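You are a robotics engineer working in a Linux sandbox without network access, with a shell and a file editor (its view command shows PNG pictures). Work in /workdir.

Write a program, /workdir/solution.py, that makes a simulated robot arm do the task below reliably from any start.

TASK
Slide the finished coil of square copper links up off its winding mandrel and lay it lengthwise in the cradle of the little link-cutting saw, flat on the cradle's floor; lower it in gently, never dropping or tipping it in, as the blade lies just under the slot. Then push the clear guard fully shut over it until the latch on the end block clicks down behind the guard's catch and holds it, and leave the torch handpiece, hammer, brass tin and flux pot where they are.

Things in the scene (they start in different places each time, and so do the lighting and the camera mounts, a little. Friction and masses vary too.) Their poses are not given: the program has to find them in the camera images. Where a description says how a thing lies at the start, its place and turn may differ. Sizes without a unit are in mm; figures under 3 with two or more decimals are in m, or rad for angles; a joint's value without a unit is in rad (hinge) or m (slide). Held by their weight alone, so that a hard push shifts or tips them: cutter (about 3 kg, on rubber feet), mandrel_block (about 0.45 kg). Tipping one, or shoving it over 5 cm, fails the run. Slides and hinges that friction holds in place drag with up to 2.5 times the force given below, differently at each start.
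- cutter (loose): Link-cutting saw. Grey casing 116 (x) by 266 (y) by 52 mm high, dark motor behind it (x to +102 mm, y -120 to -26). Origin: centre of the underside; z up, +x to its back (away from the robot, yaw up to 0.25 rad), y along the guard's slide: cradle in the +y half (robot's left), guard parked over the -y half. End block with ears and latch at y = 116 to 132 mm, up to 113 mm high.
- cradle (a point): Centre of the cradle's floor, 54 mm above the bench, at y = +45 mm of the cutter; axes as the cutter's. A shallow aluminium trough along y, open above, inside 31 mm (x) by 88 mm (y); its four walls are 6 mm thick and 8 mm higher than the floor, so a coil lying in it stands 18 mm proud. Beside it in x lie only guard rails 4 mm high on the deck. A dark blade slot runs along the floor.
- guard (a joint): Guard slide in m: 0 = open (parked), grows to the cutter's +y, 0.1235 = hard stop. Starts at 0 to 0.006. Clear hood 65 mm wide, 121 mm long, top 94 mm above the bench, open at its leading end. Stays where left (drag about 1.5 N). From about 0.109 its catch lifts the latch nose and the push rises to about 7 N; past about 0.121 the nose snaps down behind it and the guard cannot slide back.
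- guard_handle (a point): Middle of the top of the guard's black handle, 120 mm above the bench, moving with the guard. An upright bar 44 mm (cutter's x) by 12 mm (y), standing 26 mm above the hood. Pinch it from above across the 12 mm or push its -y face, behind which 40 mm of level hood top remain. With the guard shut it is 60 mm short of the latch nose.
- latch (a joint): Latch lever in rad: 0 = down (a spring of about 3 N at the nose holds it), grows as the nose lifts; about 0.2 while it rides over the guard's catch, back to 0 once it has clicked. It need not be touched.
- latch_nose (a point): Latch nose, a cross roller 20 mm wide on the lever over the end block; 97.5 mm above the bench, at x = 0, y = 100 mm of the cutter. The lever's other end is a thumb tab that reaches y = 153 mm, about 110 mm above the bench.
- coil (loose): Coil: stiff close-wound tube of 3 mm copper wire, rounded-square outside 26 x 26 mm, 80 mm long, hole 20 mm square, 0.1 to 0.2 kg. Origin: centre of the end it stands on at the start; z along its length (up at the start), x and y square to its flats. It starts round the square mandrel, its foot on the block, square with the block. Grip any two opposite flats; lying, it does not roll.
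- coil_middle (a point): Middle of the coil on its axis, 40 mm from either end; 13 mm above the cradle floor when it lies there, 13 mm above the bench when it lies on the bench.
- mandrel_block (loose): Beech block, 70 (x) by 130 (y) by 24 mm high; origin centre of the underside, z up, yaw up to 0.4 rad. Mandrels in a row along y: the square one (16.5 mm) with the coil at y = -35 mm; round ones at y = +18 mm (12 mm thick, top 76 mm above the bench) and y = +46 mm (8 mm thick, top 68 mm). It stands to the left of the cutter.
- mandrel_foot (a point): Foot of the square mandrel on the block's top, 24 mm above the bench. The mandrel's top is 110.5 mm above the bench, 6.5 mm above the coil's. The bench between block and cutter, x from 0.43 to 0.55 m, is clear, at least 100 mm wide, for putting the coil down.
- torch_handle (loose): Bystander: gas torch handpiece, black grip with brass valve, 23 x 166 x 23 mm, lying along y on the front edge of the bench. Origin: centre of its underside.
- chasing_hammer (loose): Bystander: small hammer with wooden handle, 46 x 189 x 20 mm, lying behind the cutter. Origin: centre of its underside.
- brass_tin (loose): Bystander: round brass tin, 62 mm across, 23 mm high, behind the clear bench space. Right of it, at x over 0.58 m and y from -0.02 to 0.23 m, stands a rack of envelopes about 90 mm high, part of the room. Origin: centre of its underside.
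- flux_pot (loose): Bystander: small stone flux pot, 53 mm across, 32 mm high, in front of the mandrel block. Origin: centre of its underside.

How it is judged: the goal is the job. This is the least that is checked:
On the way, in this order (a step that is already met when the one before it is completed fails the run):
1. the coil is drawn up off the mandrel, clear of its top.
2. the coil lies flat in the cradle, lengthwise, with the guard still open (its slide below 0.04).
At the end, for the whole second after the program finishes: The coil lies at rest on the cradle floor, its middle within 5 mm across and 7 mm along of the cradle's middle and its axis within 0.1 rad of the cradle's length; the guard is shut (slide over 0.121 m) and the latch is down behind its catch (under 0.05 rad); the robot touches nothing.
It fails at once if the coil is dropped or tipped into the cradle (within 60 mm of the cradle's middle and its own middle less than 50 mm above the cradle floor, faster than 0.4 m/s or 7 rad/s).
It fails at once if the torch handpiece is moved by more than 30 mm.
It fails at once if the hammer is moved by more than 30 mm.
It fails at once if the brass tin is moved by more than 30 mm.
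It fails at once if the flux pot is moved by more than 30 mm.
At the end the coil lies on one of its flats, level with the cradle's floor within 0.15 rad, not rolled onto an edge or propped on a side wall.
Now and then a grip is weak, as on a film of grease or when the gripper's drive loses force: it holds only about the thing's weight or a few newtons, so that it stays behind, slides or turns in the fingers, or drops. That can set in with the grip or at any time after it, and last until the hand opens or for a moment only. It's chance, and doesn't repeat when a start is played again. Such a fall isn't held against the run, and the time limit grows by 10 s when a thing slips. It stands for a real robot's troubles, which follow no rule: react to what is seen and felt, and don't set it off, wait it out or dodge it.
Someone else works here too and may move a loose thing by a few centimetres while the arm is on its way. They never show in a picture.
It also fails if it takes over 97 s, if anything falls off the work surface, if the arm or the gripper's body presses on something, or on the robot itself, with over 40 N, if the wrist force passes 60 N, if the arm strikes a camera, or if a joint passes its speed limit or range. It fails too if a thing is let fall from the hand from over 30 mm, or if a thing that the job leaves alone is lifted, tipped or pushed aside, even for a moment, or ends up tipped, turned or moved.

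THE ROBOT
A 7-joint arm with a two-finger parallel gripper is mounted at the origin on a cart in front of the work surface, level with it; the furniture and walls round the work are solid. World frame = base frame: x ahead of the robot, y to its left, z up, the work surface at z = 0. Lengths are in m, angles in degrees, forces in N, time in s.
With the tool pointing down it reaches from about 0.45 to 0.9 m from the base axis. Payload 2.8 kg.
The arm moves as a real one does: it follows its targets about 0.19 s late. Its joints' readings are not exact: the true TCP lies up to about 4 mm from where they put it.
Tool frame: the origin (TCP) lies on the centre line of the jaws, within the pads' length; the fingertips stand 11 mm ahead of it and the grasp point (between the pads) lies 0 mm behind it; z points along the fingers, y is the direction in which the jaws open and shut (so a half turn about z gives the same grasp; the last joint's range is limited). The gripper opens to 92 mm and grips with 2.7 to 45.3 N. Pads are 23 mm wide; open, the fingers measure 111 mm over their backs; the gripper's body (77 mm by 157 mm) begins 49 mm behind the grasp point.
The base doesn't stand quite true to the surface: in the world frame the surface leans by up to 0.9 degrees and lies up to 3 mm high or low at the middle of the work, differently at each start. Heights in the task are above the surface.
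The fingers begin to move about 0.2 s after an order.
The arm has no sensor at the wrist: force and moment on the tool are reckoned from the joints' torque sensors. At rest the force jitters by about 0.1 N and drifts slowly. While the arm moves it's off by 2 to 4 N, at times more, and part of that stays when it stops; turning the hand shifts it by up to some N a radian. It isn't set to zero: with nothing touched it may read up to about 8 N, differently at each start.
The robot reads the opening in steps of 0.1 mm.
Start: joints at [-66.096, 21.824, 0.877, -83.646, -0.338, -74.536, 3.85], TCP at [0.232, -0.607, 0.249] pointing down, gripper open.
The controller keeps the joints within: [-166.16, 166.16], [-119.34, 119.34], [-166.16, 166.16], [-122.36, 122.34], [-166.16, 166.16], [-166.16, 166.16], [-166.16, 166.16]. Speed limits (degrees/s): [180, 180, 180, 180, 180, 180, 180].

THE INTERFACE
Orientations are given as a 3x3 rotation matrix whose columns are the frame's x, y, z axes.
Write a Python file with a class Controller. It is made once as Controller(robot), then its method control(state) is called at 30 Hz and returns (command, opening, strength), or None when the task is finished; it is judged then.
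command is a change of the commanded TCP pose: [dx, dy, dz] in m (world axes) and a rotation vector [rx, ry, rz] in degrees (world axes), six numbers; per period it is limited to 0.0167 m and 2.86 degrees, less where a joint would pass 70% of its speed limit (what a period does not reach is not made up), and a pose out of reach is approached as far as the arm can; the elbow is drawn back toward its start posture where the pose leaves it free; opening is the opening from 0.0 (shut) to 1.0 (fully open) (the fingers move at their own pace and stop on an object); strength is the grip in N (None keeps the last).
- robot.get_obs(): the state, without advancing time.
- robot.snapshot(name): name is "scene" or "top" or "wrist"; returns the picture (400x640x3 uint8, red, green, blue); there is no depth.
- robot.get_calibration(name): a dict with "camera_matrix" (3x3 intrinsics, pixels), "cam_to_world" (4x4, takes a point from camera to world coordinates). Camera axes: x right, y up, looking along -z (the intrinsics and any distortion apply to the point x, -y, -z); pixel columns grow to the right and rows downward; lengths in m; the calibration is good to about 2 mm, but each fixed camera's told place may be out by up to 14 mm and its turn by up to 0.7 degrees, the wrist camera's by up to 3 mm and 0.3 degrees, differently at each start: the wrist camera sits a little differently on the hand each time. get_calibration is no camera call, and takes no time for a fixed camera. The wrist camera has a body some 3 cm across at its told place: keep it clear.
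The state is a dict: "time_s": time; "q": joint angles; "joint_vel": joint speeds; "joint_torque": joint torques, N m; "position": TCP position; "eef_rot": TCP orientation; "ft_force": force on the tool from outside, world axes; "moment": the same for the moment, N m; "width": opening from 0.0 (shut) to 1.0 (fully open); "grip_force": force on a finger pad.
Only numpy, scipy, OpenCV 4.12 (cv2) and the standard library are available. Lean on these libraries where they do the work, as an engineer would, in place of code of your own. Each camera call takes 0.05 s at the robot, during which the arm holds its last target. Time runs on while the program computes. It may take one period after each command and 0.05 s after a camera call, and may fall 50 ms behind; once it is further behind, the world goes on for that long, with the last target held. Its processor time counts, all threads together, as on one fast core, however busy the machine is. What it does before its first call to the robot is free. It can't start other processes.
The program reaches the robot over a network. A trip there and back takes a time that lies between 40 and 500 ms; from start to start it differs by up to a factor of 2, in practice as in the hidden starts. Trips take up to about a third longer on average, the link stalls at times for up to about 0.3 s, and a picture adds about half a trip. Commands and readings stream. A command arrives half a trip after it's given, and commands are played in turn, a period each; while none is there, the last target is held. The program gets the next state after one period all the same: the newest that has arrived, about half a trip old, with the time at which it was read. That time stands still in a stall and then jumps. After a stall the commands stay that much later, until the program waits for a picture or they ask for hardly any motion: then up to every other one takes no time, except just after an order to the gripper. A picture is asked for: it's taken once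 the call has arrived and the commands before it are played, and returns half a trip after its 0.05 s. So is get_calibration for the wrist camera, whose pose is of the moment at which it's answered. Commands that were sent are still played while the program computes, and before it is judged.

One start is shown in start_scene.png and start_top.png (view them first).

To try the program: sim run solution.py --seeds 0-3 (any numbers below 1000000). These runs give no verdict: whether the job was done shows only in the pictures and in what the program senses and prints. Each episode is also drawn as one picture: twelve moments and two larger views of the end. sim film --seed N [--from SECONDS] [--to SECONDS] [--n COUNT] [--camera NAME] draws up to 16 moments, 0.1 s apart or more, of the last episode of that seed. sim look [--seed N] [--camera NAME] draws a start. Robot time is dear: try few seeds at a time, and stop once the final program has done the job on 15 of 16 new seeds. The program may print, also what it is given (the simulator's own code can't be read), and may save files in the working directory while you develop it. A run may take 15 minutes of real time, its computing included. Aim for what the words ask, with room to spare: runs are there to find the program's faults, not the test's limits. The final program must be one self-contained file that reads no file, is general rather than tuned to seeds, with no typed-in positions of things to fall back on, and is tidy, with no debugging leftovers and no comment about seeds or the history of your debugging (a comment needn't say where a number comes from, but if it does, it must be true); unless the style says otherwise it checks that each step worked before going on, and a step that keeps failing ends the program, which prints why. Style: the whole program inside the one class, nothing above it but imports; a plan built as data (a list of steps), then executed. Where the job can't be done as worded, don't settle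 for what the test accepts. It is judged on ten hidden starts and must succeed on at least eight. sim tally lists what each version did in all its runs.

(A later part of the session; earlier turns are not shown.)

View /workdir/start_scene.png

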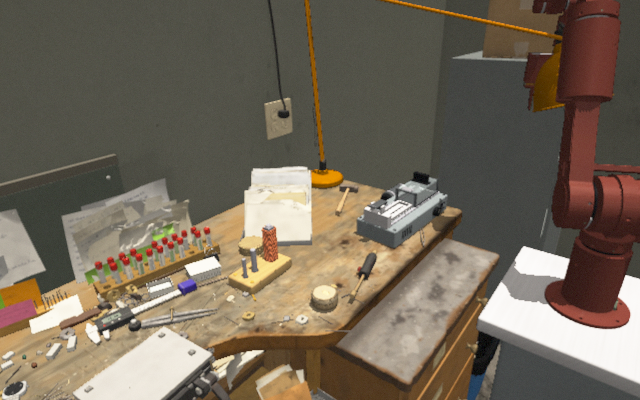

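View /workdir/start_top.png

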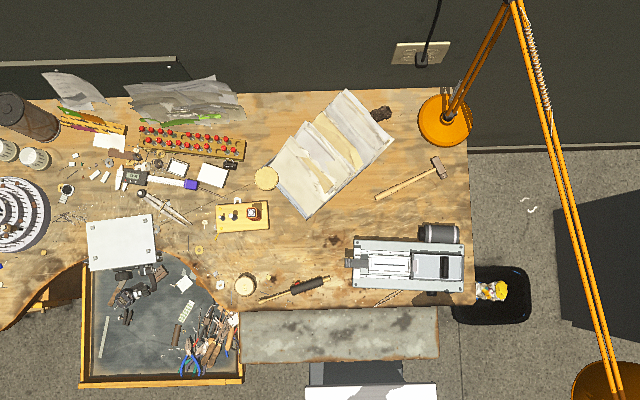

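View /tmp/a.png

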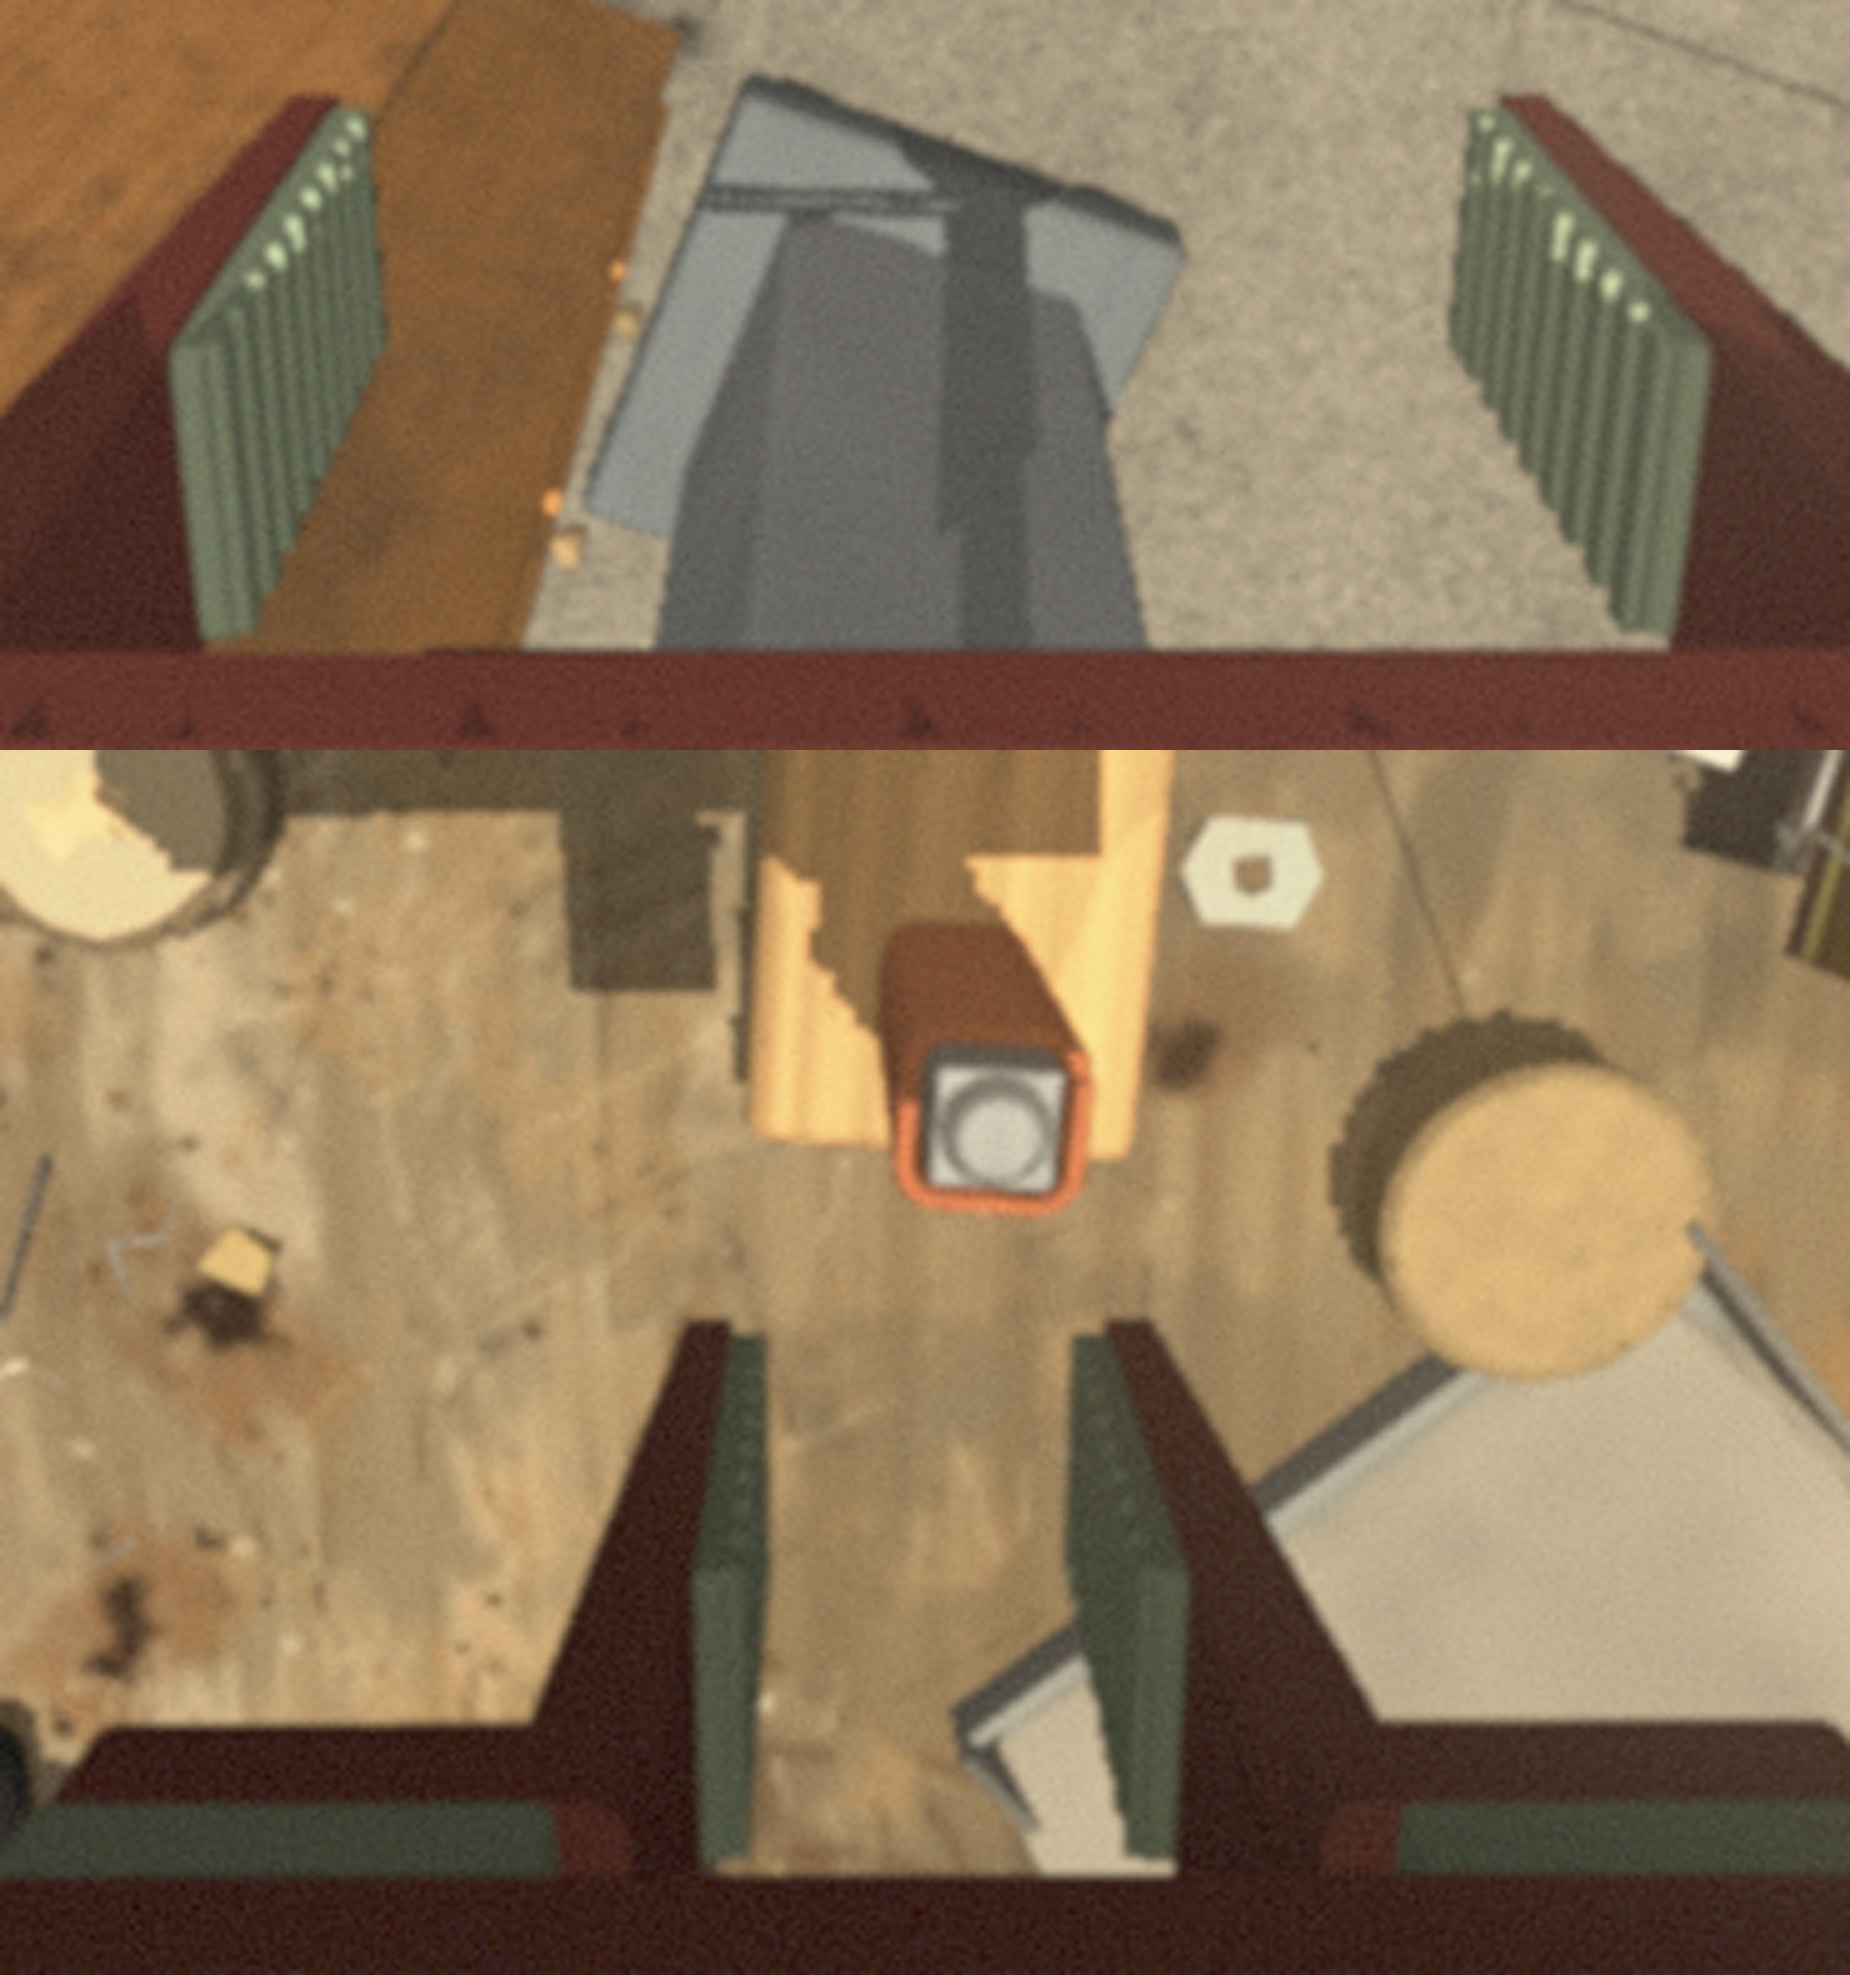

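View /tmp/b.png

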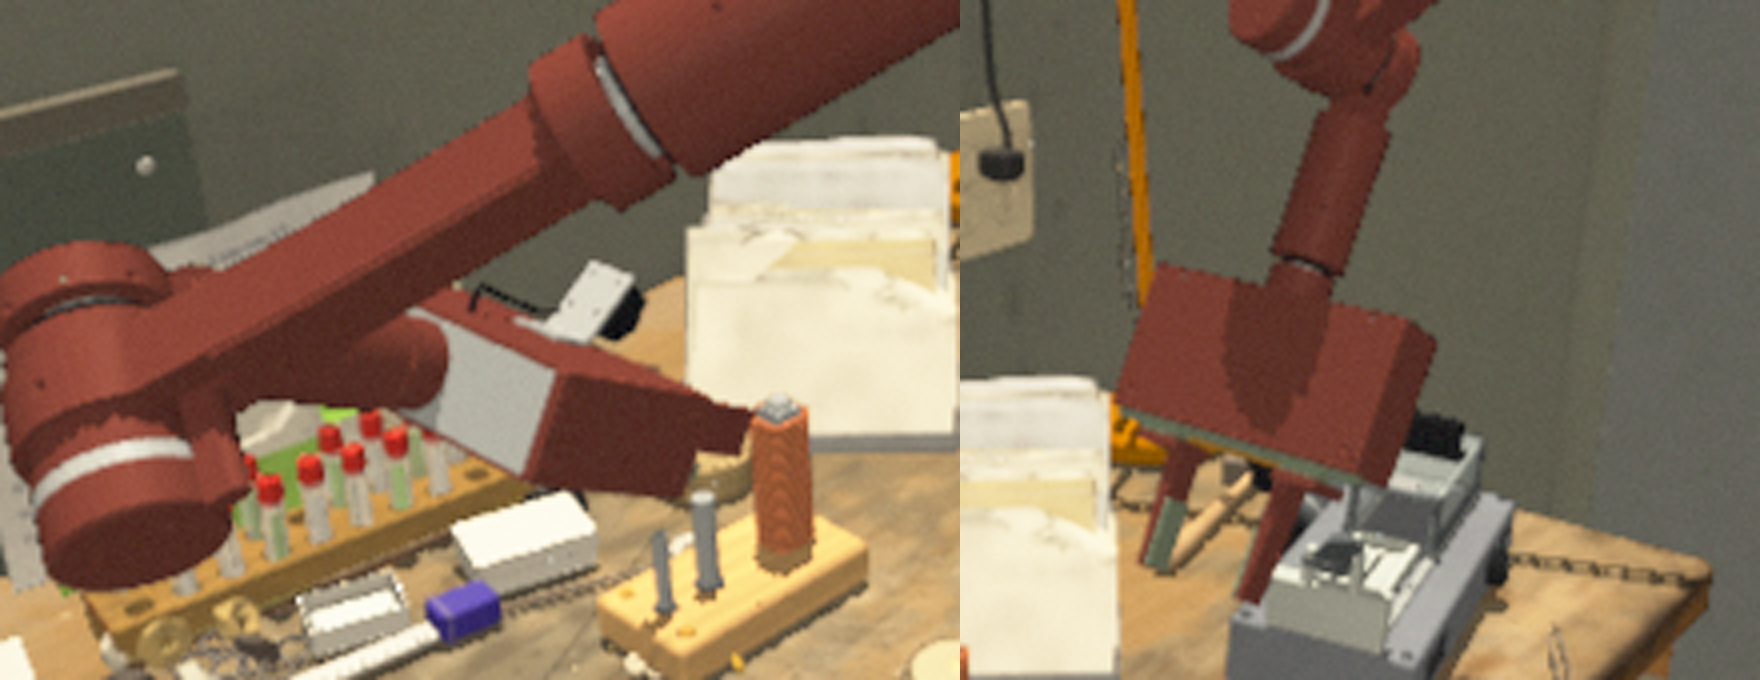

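```bash
cd /workdir; cat > dev/p0.py <<'E'
import numpy as np, cv2, pickle, zlib
class Controller:
    def __init__(s, robot):
        o=robot.get_obs(); d={}; ts=[]
        for n in ('scene','top','wrist'):
            c=robot.get_calibration(n); d[n]=(robot.snapshot(n),c); ts.append(round(robot.get_obs()['time_s'],2))
        k='%08x'%zlib.crc32(d['top'][1]['cam_to_world'].tobytes())
        T=d['wrist'][1]['cam_to_world'];R=o['eef_rot']
        print(k,ts,(R.T@(T[:3,3]-o['position'])*1e3).round(1),(R.T@T[:3,2]).round(3),d['wrist'][1]['camera_matrix'][:2].round(1).ravel())
        pickle.dump((o,d),open(f'/workdir/dev/d/s_{k}.pkl','wb'))
    def control(s,st): return None
E
sim run dev/p0.py --seeds 0-11 | grep -v -e peaks -e printed | tee dev/d/starts.txt
```

```text
seed 0: ran (2.36 s)
    ad7b33ab [0.2, 0.52, 0.99] [  71.1   -8.7 -132.3] [ 0.27  -0.001 -0.963] [366.8   0.  320.    0.  366.8 196.1]
seed 1: ran (2.28 s)
    719314fa [0.2, 0.45, 0.91] [  71.1   -8.6 -132.3] [ 0.271 -0.001 -0.963] [366.8   0.  320.    0.  366.8 196.1]
seed 2: ran (2.59 s)
    17cf46bc [0.28, 0.62, 1.18] [  71.    -8.6 -132.3] [ 0.271 -0.001 -0.963] [366.8   0.  320.    0.  366.8 196.1]
seed 3: ran (2.0 s)
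    0553df17 [0.16, 0.36, 0.65] [  71.1   -8.7 -132.3] [ 0.271 -0.001 -0.963] [366.8   0.  320.    0.  366.8 196.1]
seed 4: ran (2.33 s)
    e8494abe [0.22, 0.47, 0.94] [  71.1   -8.6 -132.3] [ 0.271 -0.001 -0.963] [366.8   0.  320.    0.  366.8 196.1]
seed 5: ran (2.17 s)
    20e5c9c3 [0.12, 0.51, 0.82] [  71.1   -8.6 -132.3] [ 0.27  -0.001 -0.963] [366.8   0.  320.    0.  366.8 196.1]
seed 6: ran (2.33 s)
    dd9eb586 [0.17, 0.5, 0.95] [  71.1   -8.7 -132.3] [ 0.271 -0.001 -0.963] [366.8   0.  320.    0.  366.8 196.1]
seed 7: ran (2.34 s)
    15d32320 [0.19, 0.51, 0.96] [  71.1   -8.7 -132.3] [ 0.27  -0.001 -0.963] [366.8   0.  320.    0.  366.8 196.1]
seed 8: ran (2.13 s)
    69c577a8 [0.17, 0.4, 0.77] [  71.1   -8.7 -132.3] [ 0.271 -0.001 -0.963] [366.8   0.  320.    0.  366.8 196.1]
seed 9: ran (2.13 s)
    e9a0a042 [0.17, 0.4, 0.72] [  71.1   -8.6 -132.2] [ 0.271 -0.001 -0.963] [366.8   0.  320.    0.  366.8 196.1]
seed 10: ran (2.53 s)
    132e4166 [0.25, 0.56, 1.14] [  71.1   -8.6 -132.3] [ 0.27  -0.001 -0.963] [366.8   0.  320.    0.  366.8 196.1]
seed 11: ran (2.38 s)
    56915898 [0.23, 0.52, 0.97] [  71.1   -8.6 -132.4] [ 0.27  -0.001 -0.963] [366.8   0.  320.    0.  366.8 196.1]
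12 run
```

```bash
cd /workdir; cat >> dev/u.py <<'E'
def proj(c,X):
    T=c['cam_to_world'];K=c['camera_matrix'];x=(X-T[:3,3])@T[:3,:3]
    return np.stack([K[0,2]+K[0,0]*x[...,0]/-x[...,2],K[1,2]-K[1,1]*x[...,1]/-x[...,2]],-1)
def Rz(a): return np.array([[np.cos(a),-np.sin(a),0],[np.sin(a),np.cos(a),0],[0,0,1]])
def starts():
    L=open('/workdir/dev/d/starts.txt').read().split('\n');return [pickle.load(open(f'/workdir/dev/d/s_{l.split()[0]}.pkl','rb')) for l in L if l.startswith('    ')]
E
cat > dev/a2.py <<'E'
from dev.u import *
log,P=pickle.load(open('dev/d/p1.pkl','rb'))
a=tri([ray(P[5][2],(825/2.5-.3,383/2.5-.3)),ray(P[4][2],(804/2.5-.3,252/2.5-.3)),ray(P[6][2],(243,181))])
b=tri([ray(P[5][2],(837/2.5-.3,657/2.5-.3)),ray(P[4][2],(814/2.5-.3,474/2.5-.3)),ray(P[6][2],(337,176))])
print(a,b,np.linalg.norm(a-b))
yaw=np.arctan2(*(a-b)[[1,0]])-np.pi/2;o=(a+b)/2-Rz(yaw)@[0,.045,.054];print(o,yaw)
out=[]
for i in (0,3,4,5,6):
    y,x=np.mgrid[.17:-.15:-.00025,-.07:.11:.00025] if i==0 else np.mgrid[.17:-.15:-.00025,-.07:.07:.00025]
    uv=proj(P[i][2],np.stack([x,y,0*x+.054],-1)@Rz(yaw).T+o).astype('f4')
    im=cv2.remap(P[i][1],uv[...,0],uv[...,1],cv2.INTER_CUBIC)[...,::-1];out.append(im)
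cv2.imwrite('/tmp/a.png',np.hstack(out[2:]))
S=starts()
out=[]
for o_,d in S:
    y,x=np.mgrid[.45:-.3:-.001,.3:.7:.001]
    uv=proj(d['top'][1],np.stack([x.T[::-1],y.T[::-1],0*x.T+.054],-1)).astype('f4')
    im=cv2.remap(d['top'][0],uv[...,0],uv[...,1],cv2.INTER_CUBIC)[...,::-1].copy()
    cv2.circle(im,(450,700),446,(0,0,255),1);out.append(im)
cv2.imwrite('/tmp/b.png',np.vstack([np.hstack(out[i:i+3]) for i in range(0,12,3)]))
cv2.imwrite('/tmp/c.png',np.vstack([np.hstack([d['wrist'][0][200:,:,::-1] for _,d in S[i:i+3]]) for i in range(0,12,3)]))
print('module',tri([ray(P[13][2],(150,209)),ray(P[14][2],(80+625/4,130+300/4))]),P[13][3]['position'])
E
python3 -m dev.a2
```

View /tmp/a.png

View /tmp/b.png

View /tmp/c.png

```text
[0.4613 0.0358 0.0544] [ 0.4775 -0.0357  0.0516] 0.07339599363283081
[ 0.4793 -0.0439 -0.001 ] 0.22286575215744686
module [0.5226 0.4433 0.2256] [0.5405 0.3794 0.1421]
```

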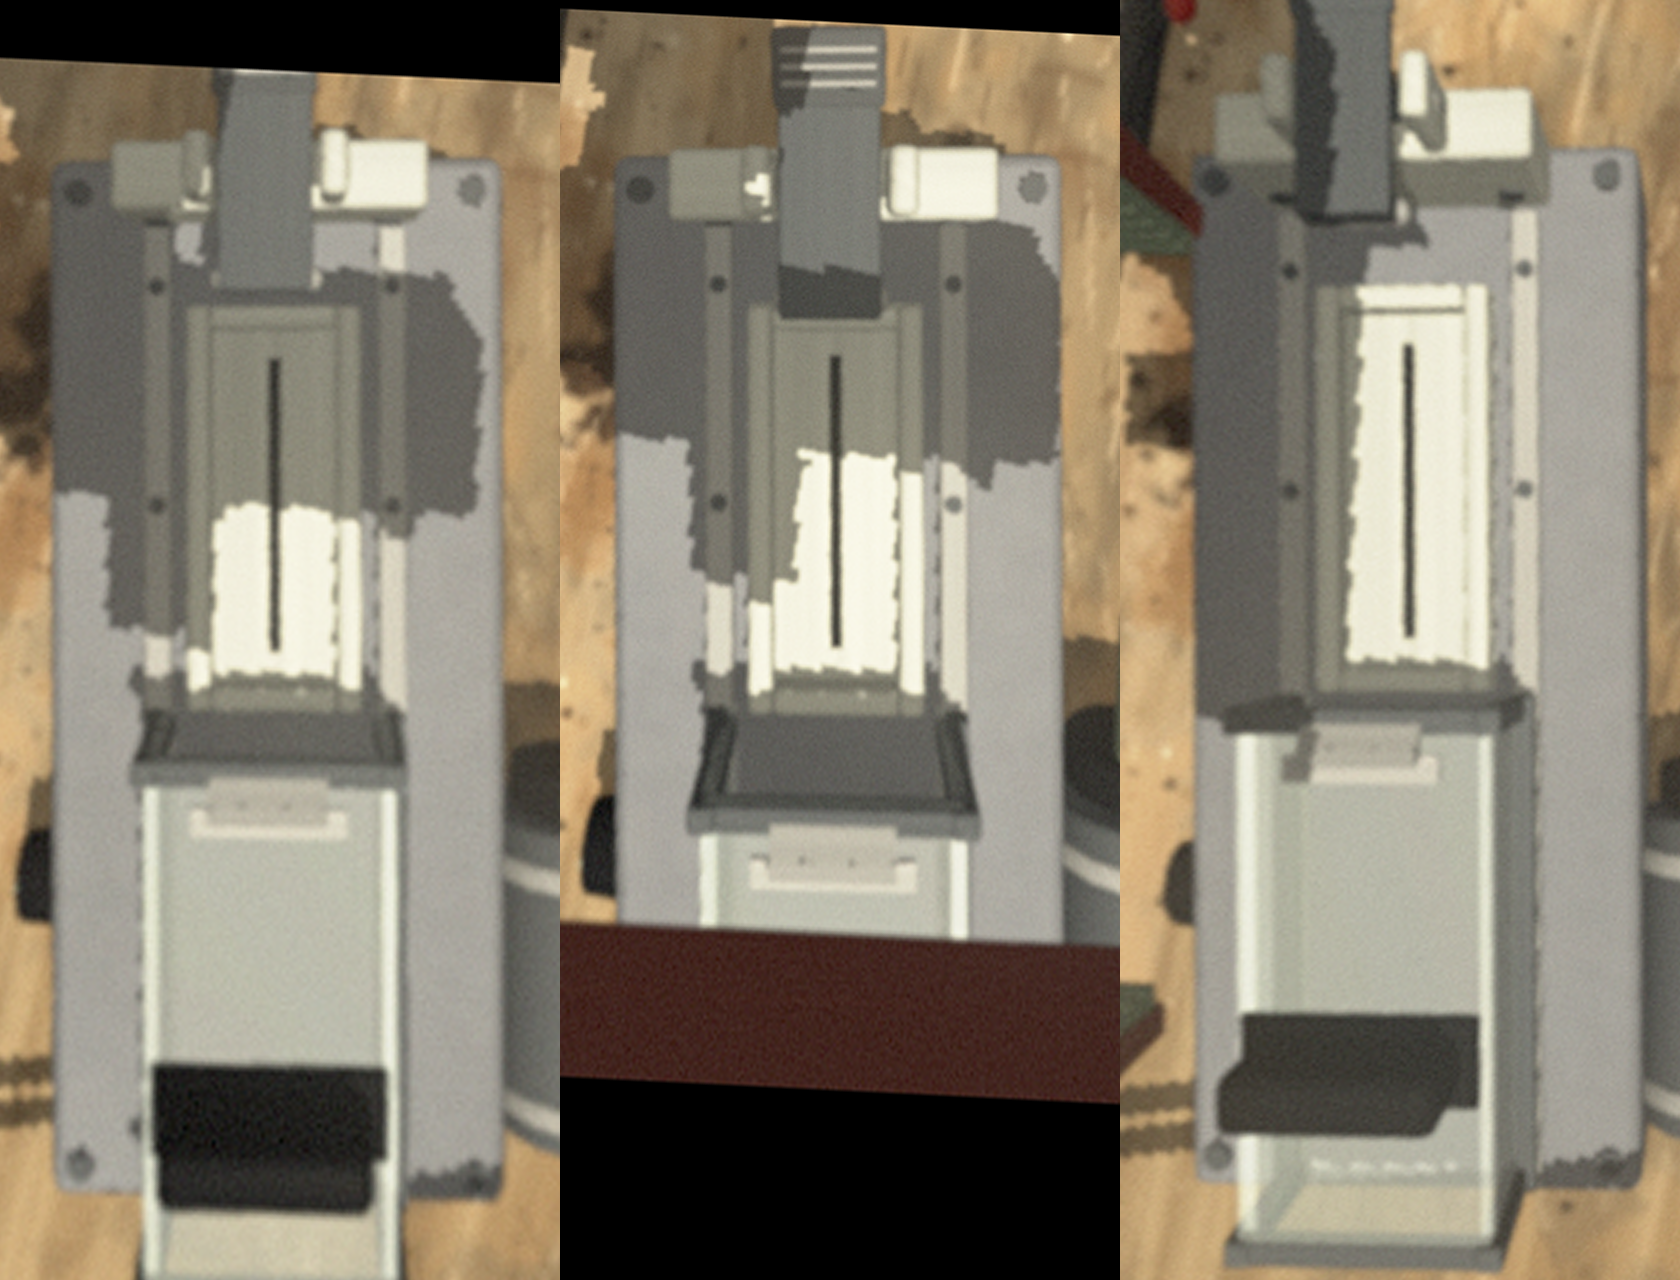

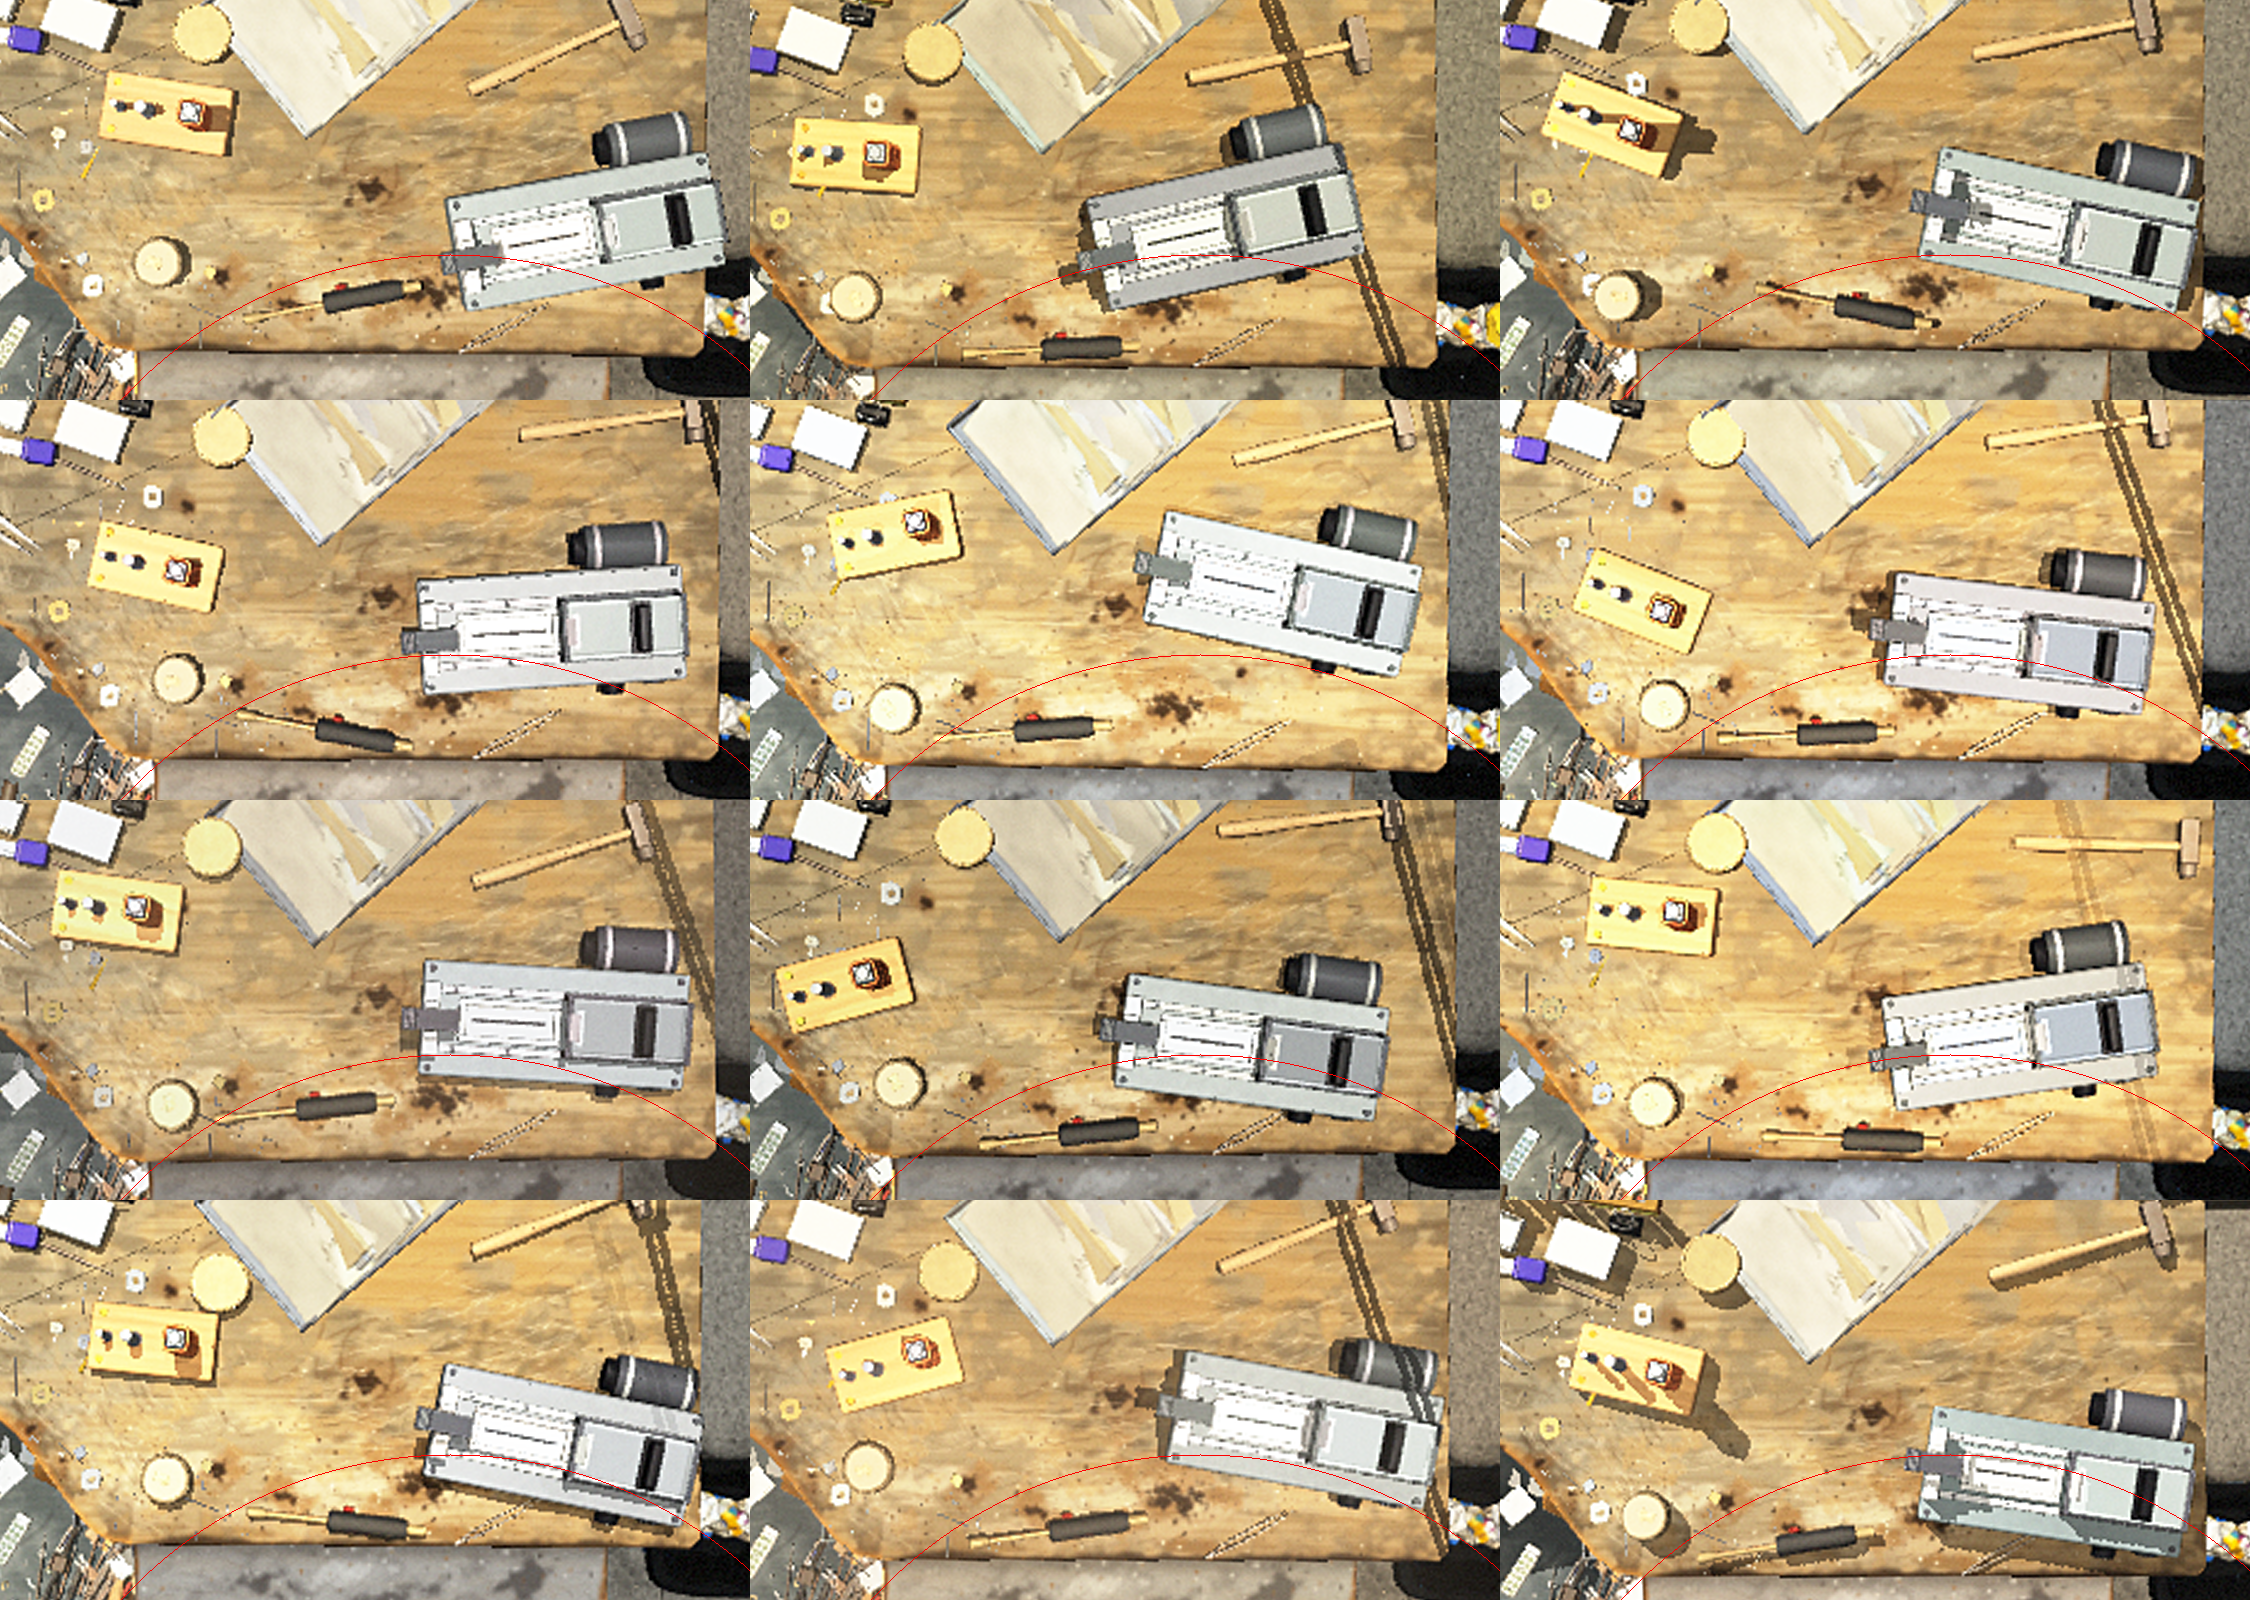

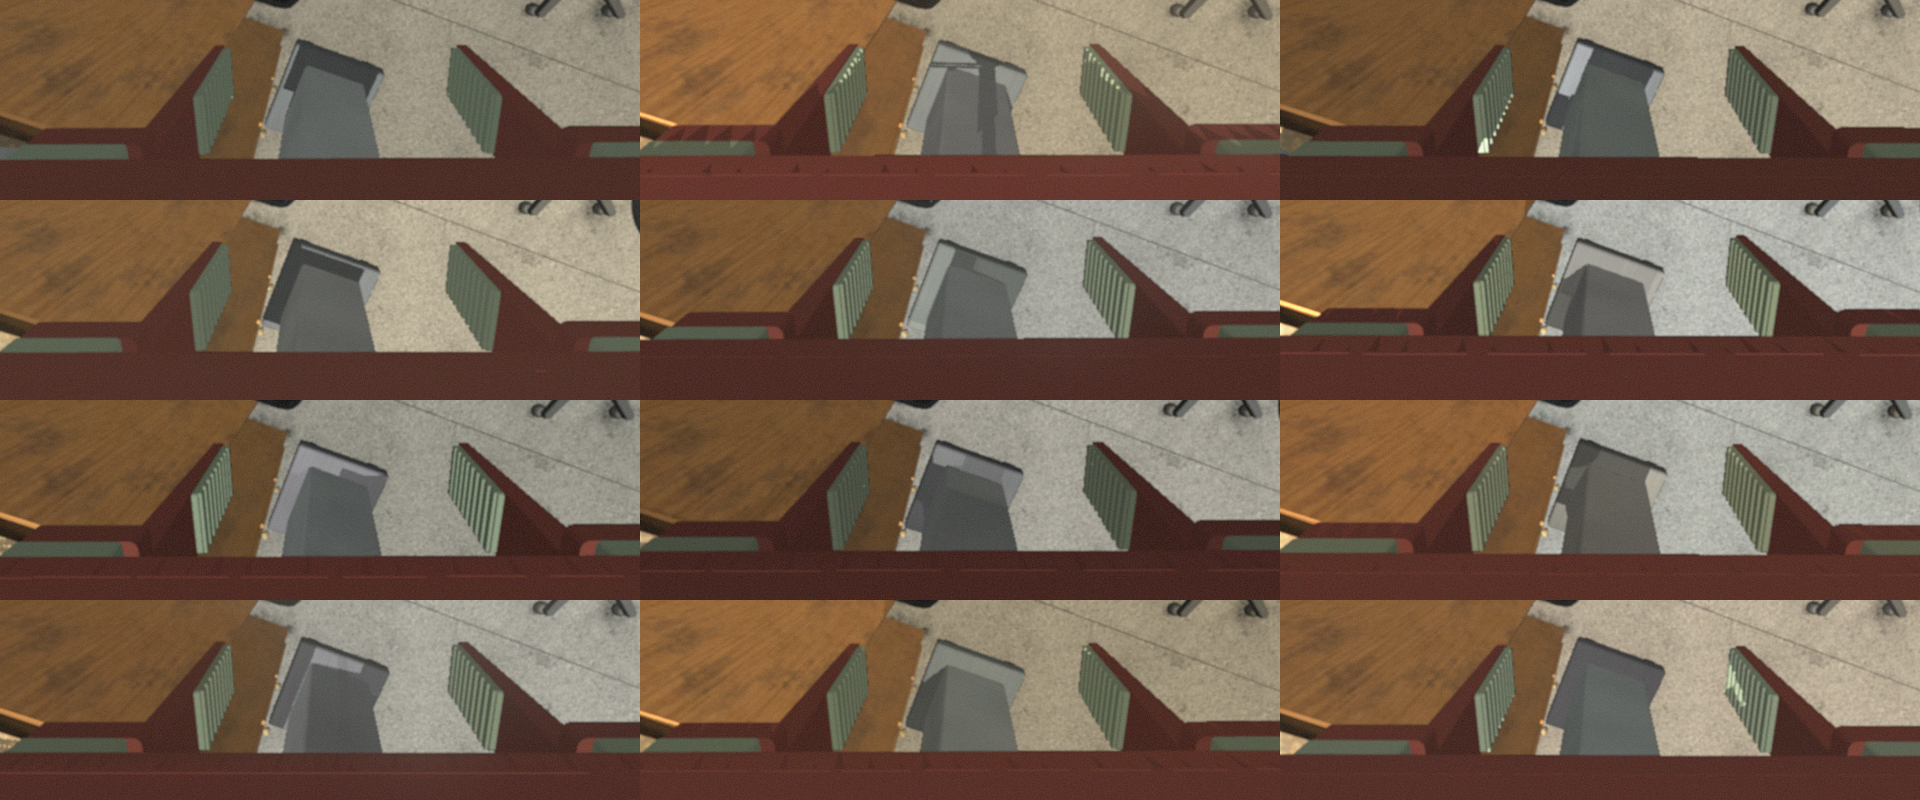

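```bash
cd /workdir; cat > dev/a3.py <<'E'
from dev.u import *
from scipy.optimize import least_squares
from scipy.spatial.transform import Rotation as Rot
from scipy import ndimage as nd
log,P=pickle.load(open('dev/d/p1.pkl','rb'));S=starts()
def line(im,a,b,r=5):
    f=im.astype('f4')+8;g=np.log(f[...,1]/f[...,0])
    a=np.array(a,float);b=np.array(b,float);d=(b-a)/np.linalg.norm(b-a);n=np.array([-d[1],d[0]])
    pts=a+np.linspace(0,1,20)[:,None]*(b-a);s=np.arange(-r,r+.01,.25)
    q=pts[:,None]+s[:,None]*n;pr=nd.map_coordinates(nd.gaussian_filter(g,.7),[q[...,1],q[...,0]],order=3)
    k=np.abs(np.gradient(pr,axis=1)).argmax(1);return pts+s[k][:,None]*n
# pad edges, seed 1, three openings
T0=P[2][2]['cam_to_world'];R=P[2][3]['eef_rot'];M=np.eye(4);M[:3,:3]=R.T@T0[:3,:3];M[:3,3]=R.T@(T0[:3,3]-P[2][3]['position']);K=P[2][2]['camera_matrix']
def cam(d,w=(0,0,0)):
    m=M.copy();m[:3,3]+=d;m[:3,:3]=Rot.from_rotvec(w).as_matrix()@m[:3,:3];return dict(cam_to_world=m,camera_matrix=K)
def segs(g,h):
    xb,yb,ya,za=g
    return [np.array(v) for s in(-1,1) for v in ([[xb,s*(h+yb),.006],[xb,s*(h+yb),-.02]],[[.006,s*(h+ya),za],[-.006,s*(h+ya),za]])]
def res(c,g,h,obs):
    o=[]
    for sg,p in zip(segs(g,h),obs):
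        a,b=proj(c,sg);d=(b-a)/np.linalg.norm(b-a);o.append((p-a)@[-d[1],d[0]])
    return np.concatenate(o)
data=[(P[i][1],P[i][3]['width']*.046,0) for i in(2,8,9,11)]+[(d['wrist'][0],.046,j+1) for j,(_,d) in enumerate(S)]
x=np.r_[.0105,.003,.003,-.025,np.zeros(13*6)]
for r in (12,8,4,3,3):
    obs=[[line(im,*proj(cam(x[4+6*j:7+6*j],x[7+6*j:10+6*j]),sg),r) for sg in segs(x[:4],h)] for im,h,j in data]
    f=lambda x:np.concatenate([res(cam(x[4+6*j:7+6*j],x[7+6*j:10+6*j]),x[:4],h,o) for (im,h,j),o in zip(data,obs)]+[(x[4:].reshape(-1,6)/[.004,.004,.004,.002,.002,.002]).ravel()])
    s=least_squares(f,x,loss='soft_l1',x_scale=.001);x=s.x;print(x[:4]*1e3,np.median(np.abs(s.fun)))
print((x[4:].reshape(-1,6)*1e3).round(1))
c1=x[4:10]
out=[]
for im,h,j in data[:4]:
    z=cv2.resize(im[220:380,160:510,::-1],None,fx=3,fy=3,interpolation=cv2.INTER_CUBIC);c=cam(x[4:7],x[7:10])
    for sg in segs(x[:4],h)+[np.array([[.0115,s*h,.011],[-.0115,s*h,.011]]) for s in(-1,1)]:
        a,b=((proj(c,sg)-[160,220]+.5)*3).astype(int);cv2.line(z,a,b,(255,255,0),1)
    out.append(z)
cv2.imwrite('/tmp/a.png',np.vstack([np.hstack(out[:2]),np.hstack(out[2:])]))
# saw screws
def wc(i,d,w,fs=1):
    T=np.eye(4);T=P[i][2]['cam_to_world']@np.linalg.inv(M)@cam(d,w)['cam_to_world'];k=K.copy();k[0,0]*=fs;k[1,1]*=fs;return dict(cam_to_world=T,camera_matrix=k)
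def model(g): return np.array([[s*a,b,c] for a,b,c in((g[0],g[1],.0565),(g[0],g[2],.0565),(g[3],g[4],g[5]),(g[3],-g[4],g[5])) for s in(-1,1)])
g=np.array([.0305,.101,.0445,.051,.126,.053]);obs=[]
for i in(3,4,5,6):
    L=np.log(P[i][1].mean(2).astype('f4')+10);D=nd.gaussian_filter(cv2.morphologyEx(nd.gaussian_filter(L,.7),cv2.MORPH_BLACKHAT,np.ones((15,15) if i==5 else (11,11),'u1')),1.3)
    m=model([.0295,.0994,.0447,.049,.1235,.053]);m[6:,1]=-.12
    if i==6:m+=[.003,.004,0]
    for k,p in enumerate(proj(P[i][2],m@Rz(.2229).T+[.478,-.0444,0])):
        u,v=p.round().astype(int)
        if not(8<v<340) or k==7 or (i==3 and k<4) or (i==5 and k>5):continue
        w=D[v-4:v+5,u-4:u+5];a,b=np.unravel_index(w.argmax(),w.shape);u+=b-4;v+=a-4
        pk=lambda a,b,c:.5*(a-c)/(a-2*b+c)
        obs.append((i,k,np.array([u+pk(*D[v,u-1:u+2]),v+pk(*D[v-1:v+2,u])])))
for free in(0,1):
    f=lambda x:np.concatenate([proj(wc(i,x[10:13],c1[3:],1+x[13]),model(x[4:10])[k]@Rz(x[3]).T+x[:3])-p for i,k,p in obs]+[(x[10:13]-c1[:3])/.0005,[x[13]/(.05 if free else 1e-5)]])
    s=least_squares(f,np.r_[.478,-.044,0,.22,g,c1[:3],0],loss='soft_l1',x_scale=.001);print(s.x*1e3,s.fun.round(1))
E
python3 -m dev.a3
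```

View /tmp/a.png

```text
[ 10.7441   2.9369   3.256  -28.2525] 0.20768521971163587
[ 10.8334   2.7805   3.114  -28.7301] 0.15615425220659396
[ 10.7547   2.8163   3.0847 -28.7899] 0.14213452679276478
[ 10.7367   2.8266   3.0954 -28.7697] 0.11703594000163037
[ 10.7446   2.8229   3.0838 -28.794 ] 0.13862460070658872
[[ 0.7  3.1  0.2 -0.   0.1  0.5]
 [ 1.1 -0.   0.6 -0.1 -0.1  0.3]
 [ 0.6  3.   0.2 -0.1  0.1  0.1]
 [ 1.7  0.5 -0.4  0.3  0.1 -0.7]
 [-0.7  0.8  0.9 -0.1 -0.  -0.2]
 [-1.1  1.  -2.3 -0.  -0.1  0.8]
 [-2.5  0.2 -1.2 -0.1 -0.1 -0.7]
 [-0.5  0.1  2.3 -0.   0.   0.5]
 [-0.5  1.8  0.5 -0.   0.1  0.7]
 [-1.7  4.8  0.7 -1.5  0.7 44.2]
 [-0.4 -0.2  0.8  0.  -0.1  0.2]
 [ 1.3  2.8 -1.6 -0.  -0.2  0.1]
 [ 1.8  0.2 -0.9  0.2 -0.1 -0.4]]
[481.8535 -43.5895  -5.2516 226.8872  29.5168  99.9538  44.7226  50.6987 124.7007  49.562    0.9576   3.1945   0.2432  -0.    ] [-2.1 -0.6 -1.4  2.8 -1.4 -0.8  0.5 -0.3  0.4 -0.4  0.5  0.   0.7 -0.5  0.6 -1.   0.   0.6  0.7  0.3  0.3  0.4 -0.2 -0.1  0.5  0.7  0.3 -0.5 -2.5 -1.7 -2.3
  3.1 -0.1  0.2  0.4  0.  -0.1  0.2  0.2 -0.5  0.1  0.3 -0.  -0.8  0.2  0.   0.6  0.3  0.  -0. ]
[482.0286 -43.8352  -3.9873 226.692   29.7174 100.7699  45.1875  51.1198 125.8502  49.2222   0.7182   3.2594   0.2429 -12.1113] [-1.8 -0.7 -1.2  2.8 -1.2 -1.1  0.6 -0.   0.4 -0.1  0.5  0.3  0.7 -0.2  0.6 -0.8  0.1  0.8  0.8  0.4  0.2  0.2 -0.1 -0.4  0.5  0.5  0.3 -0.7 -2.6 -2.3 -2.2
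  2.5 -0.   0.3  0.4  0.2 -0.2  0.3  0.1 -0.3  0.2  0.3 -0.1 -0.7  0.2  0.1  0.1  0.4 -0.  -0.2]
```

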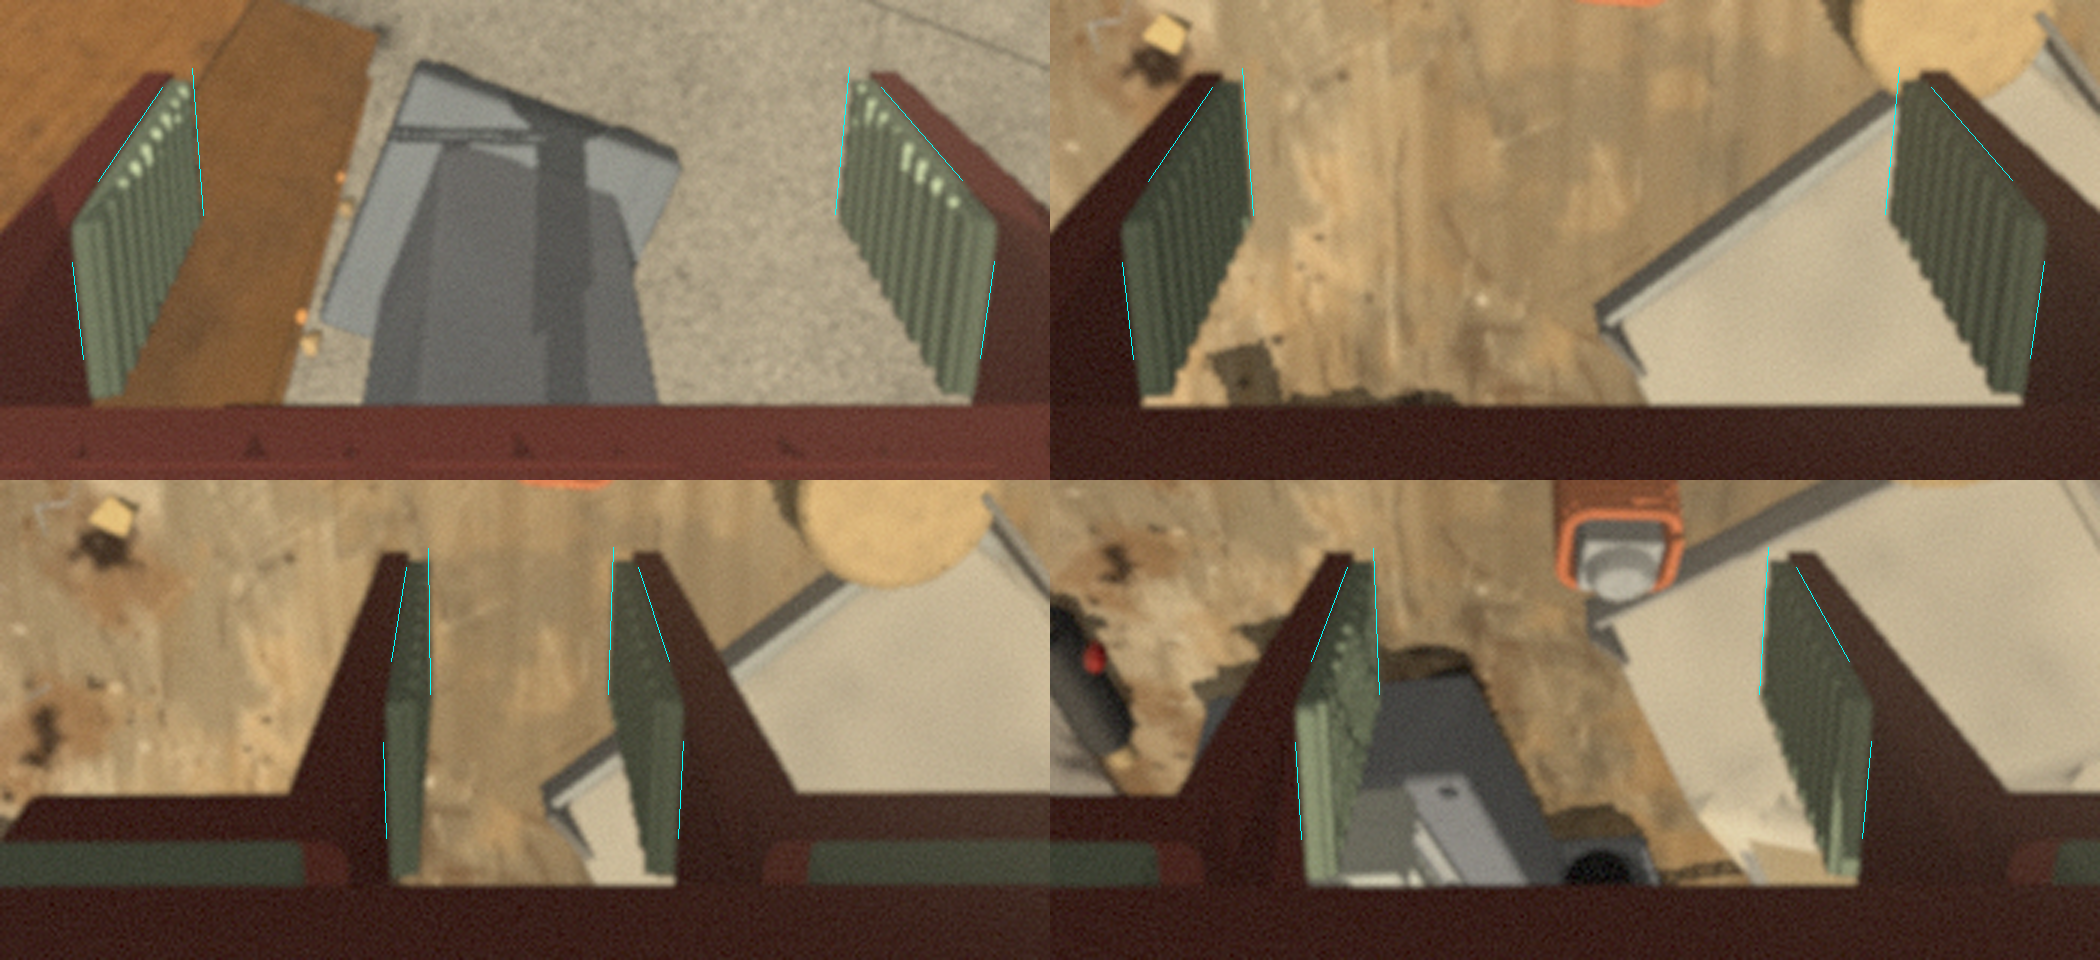

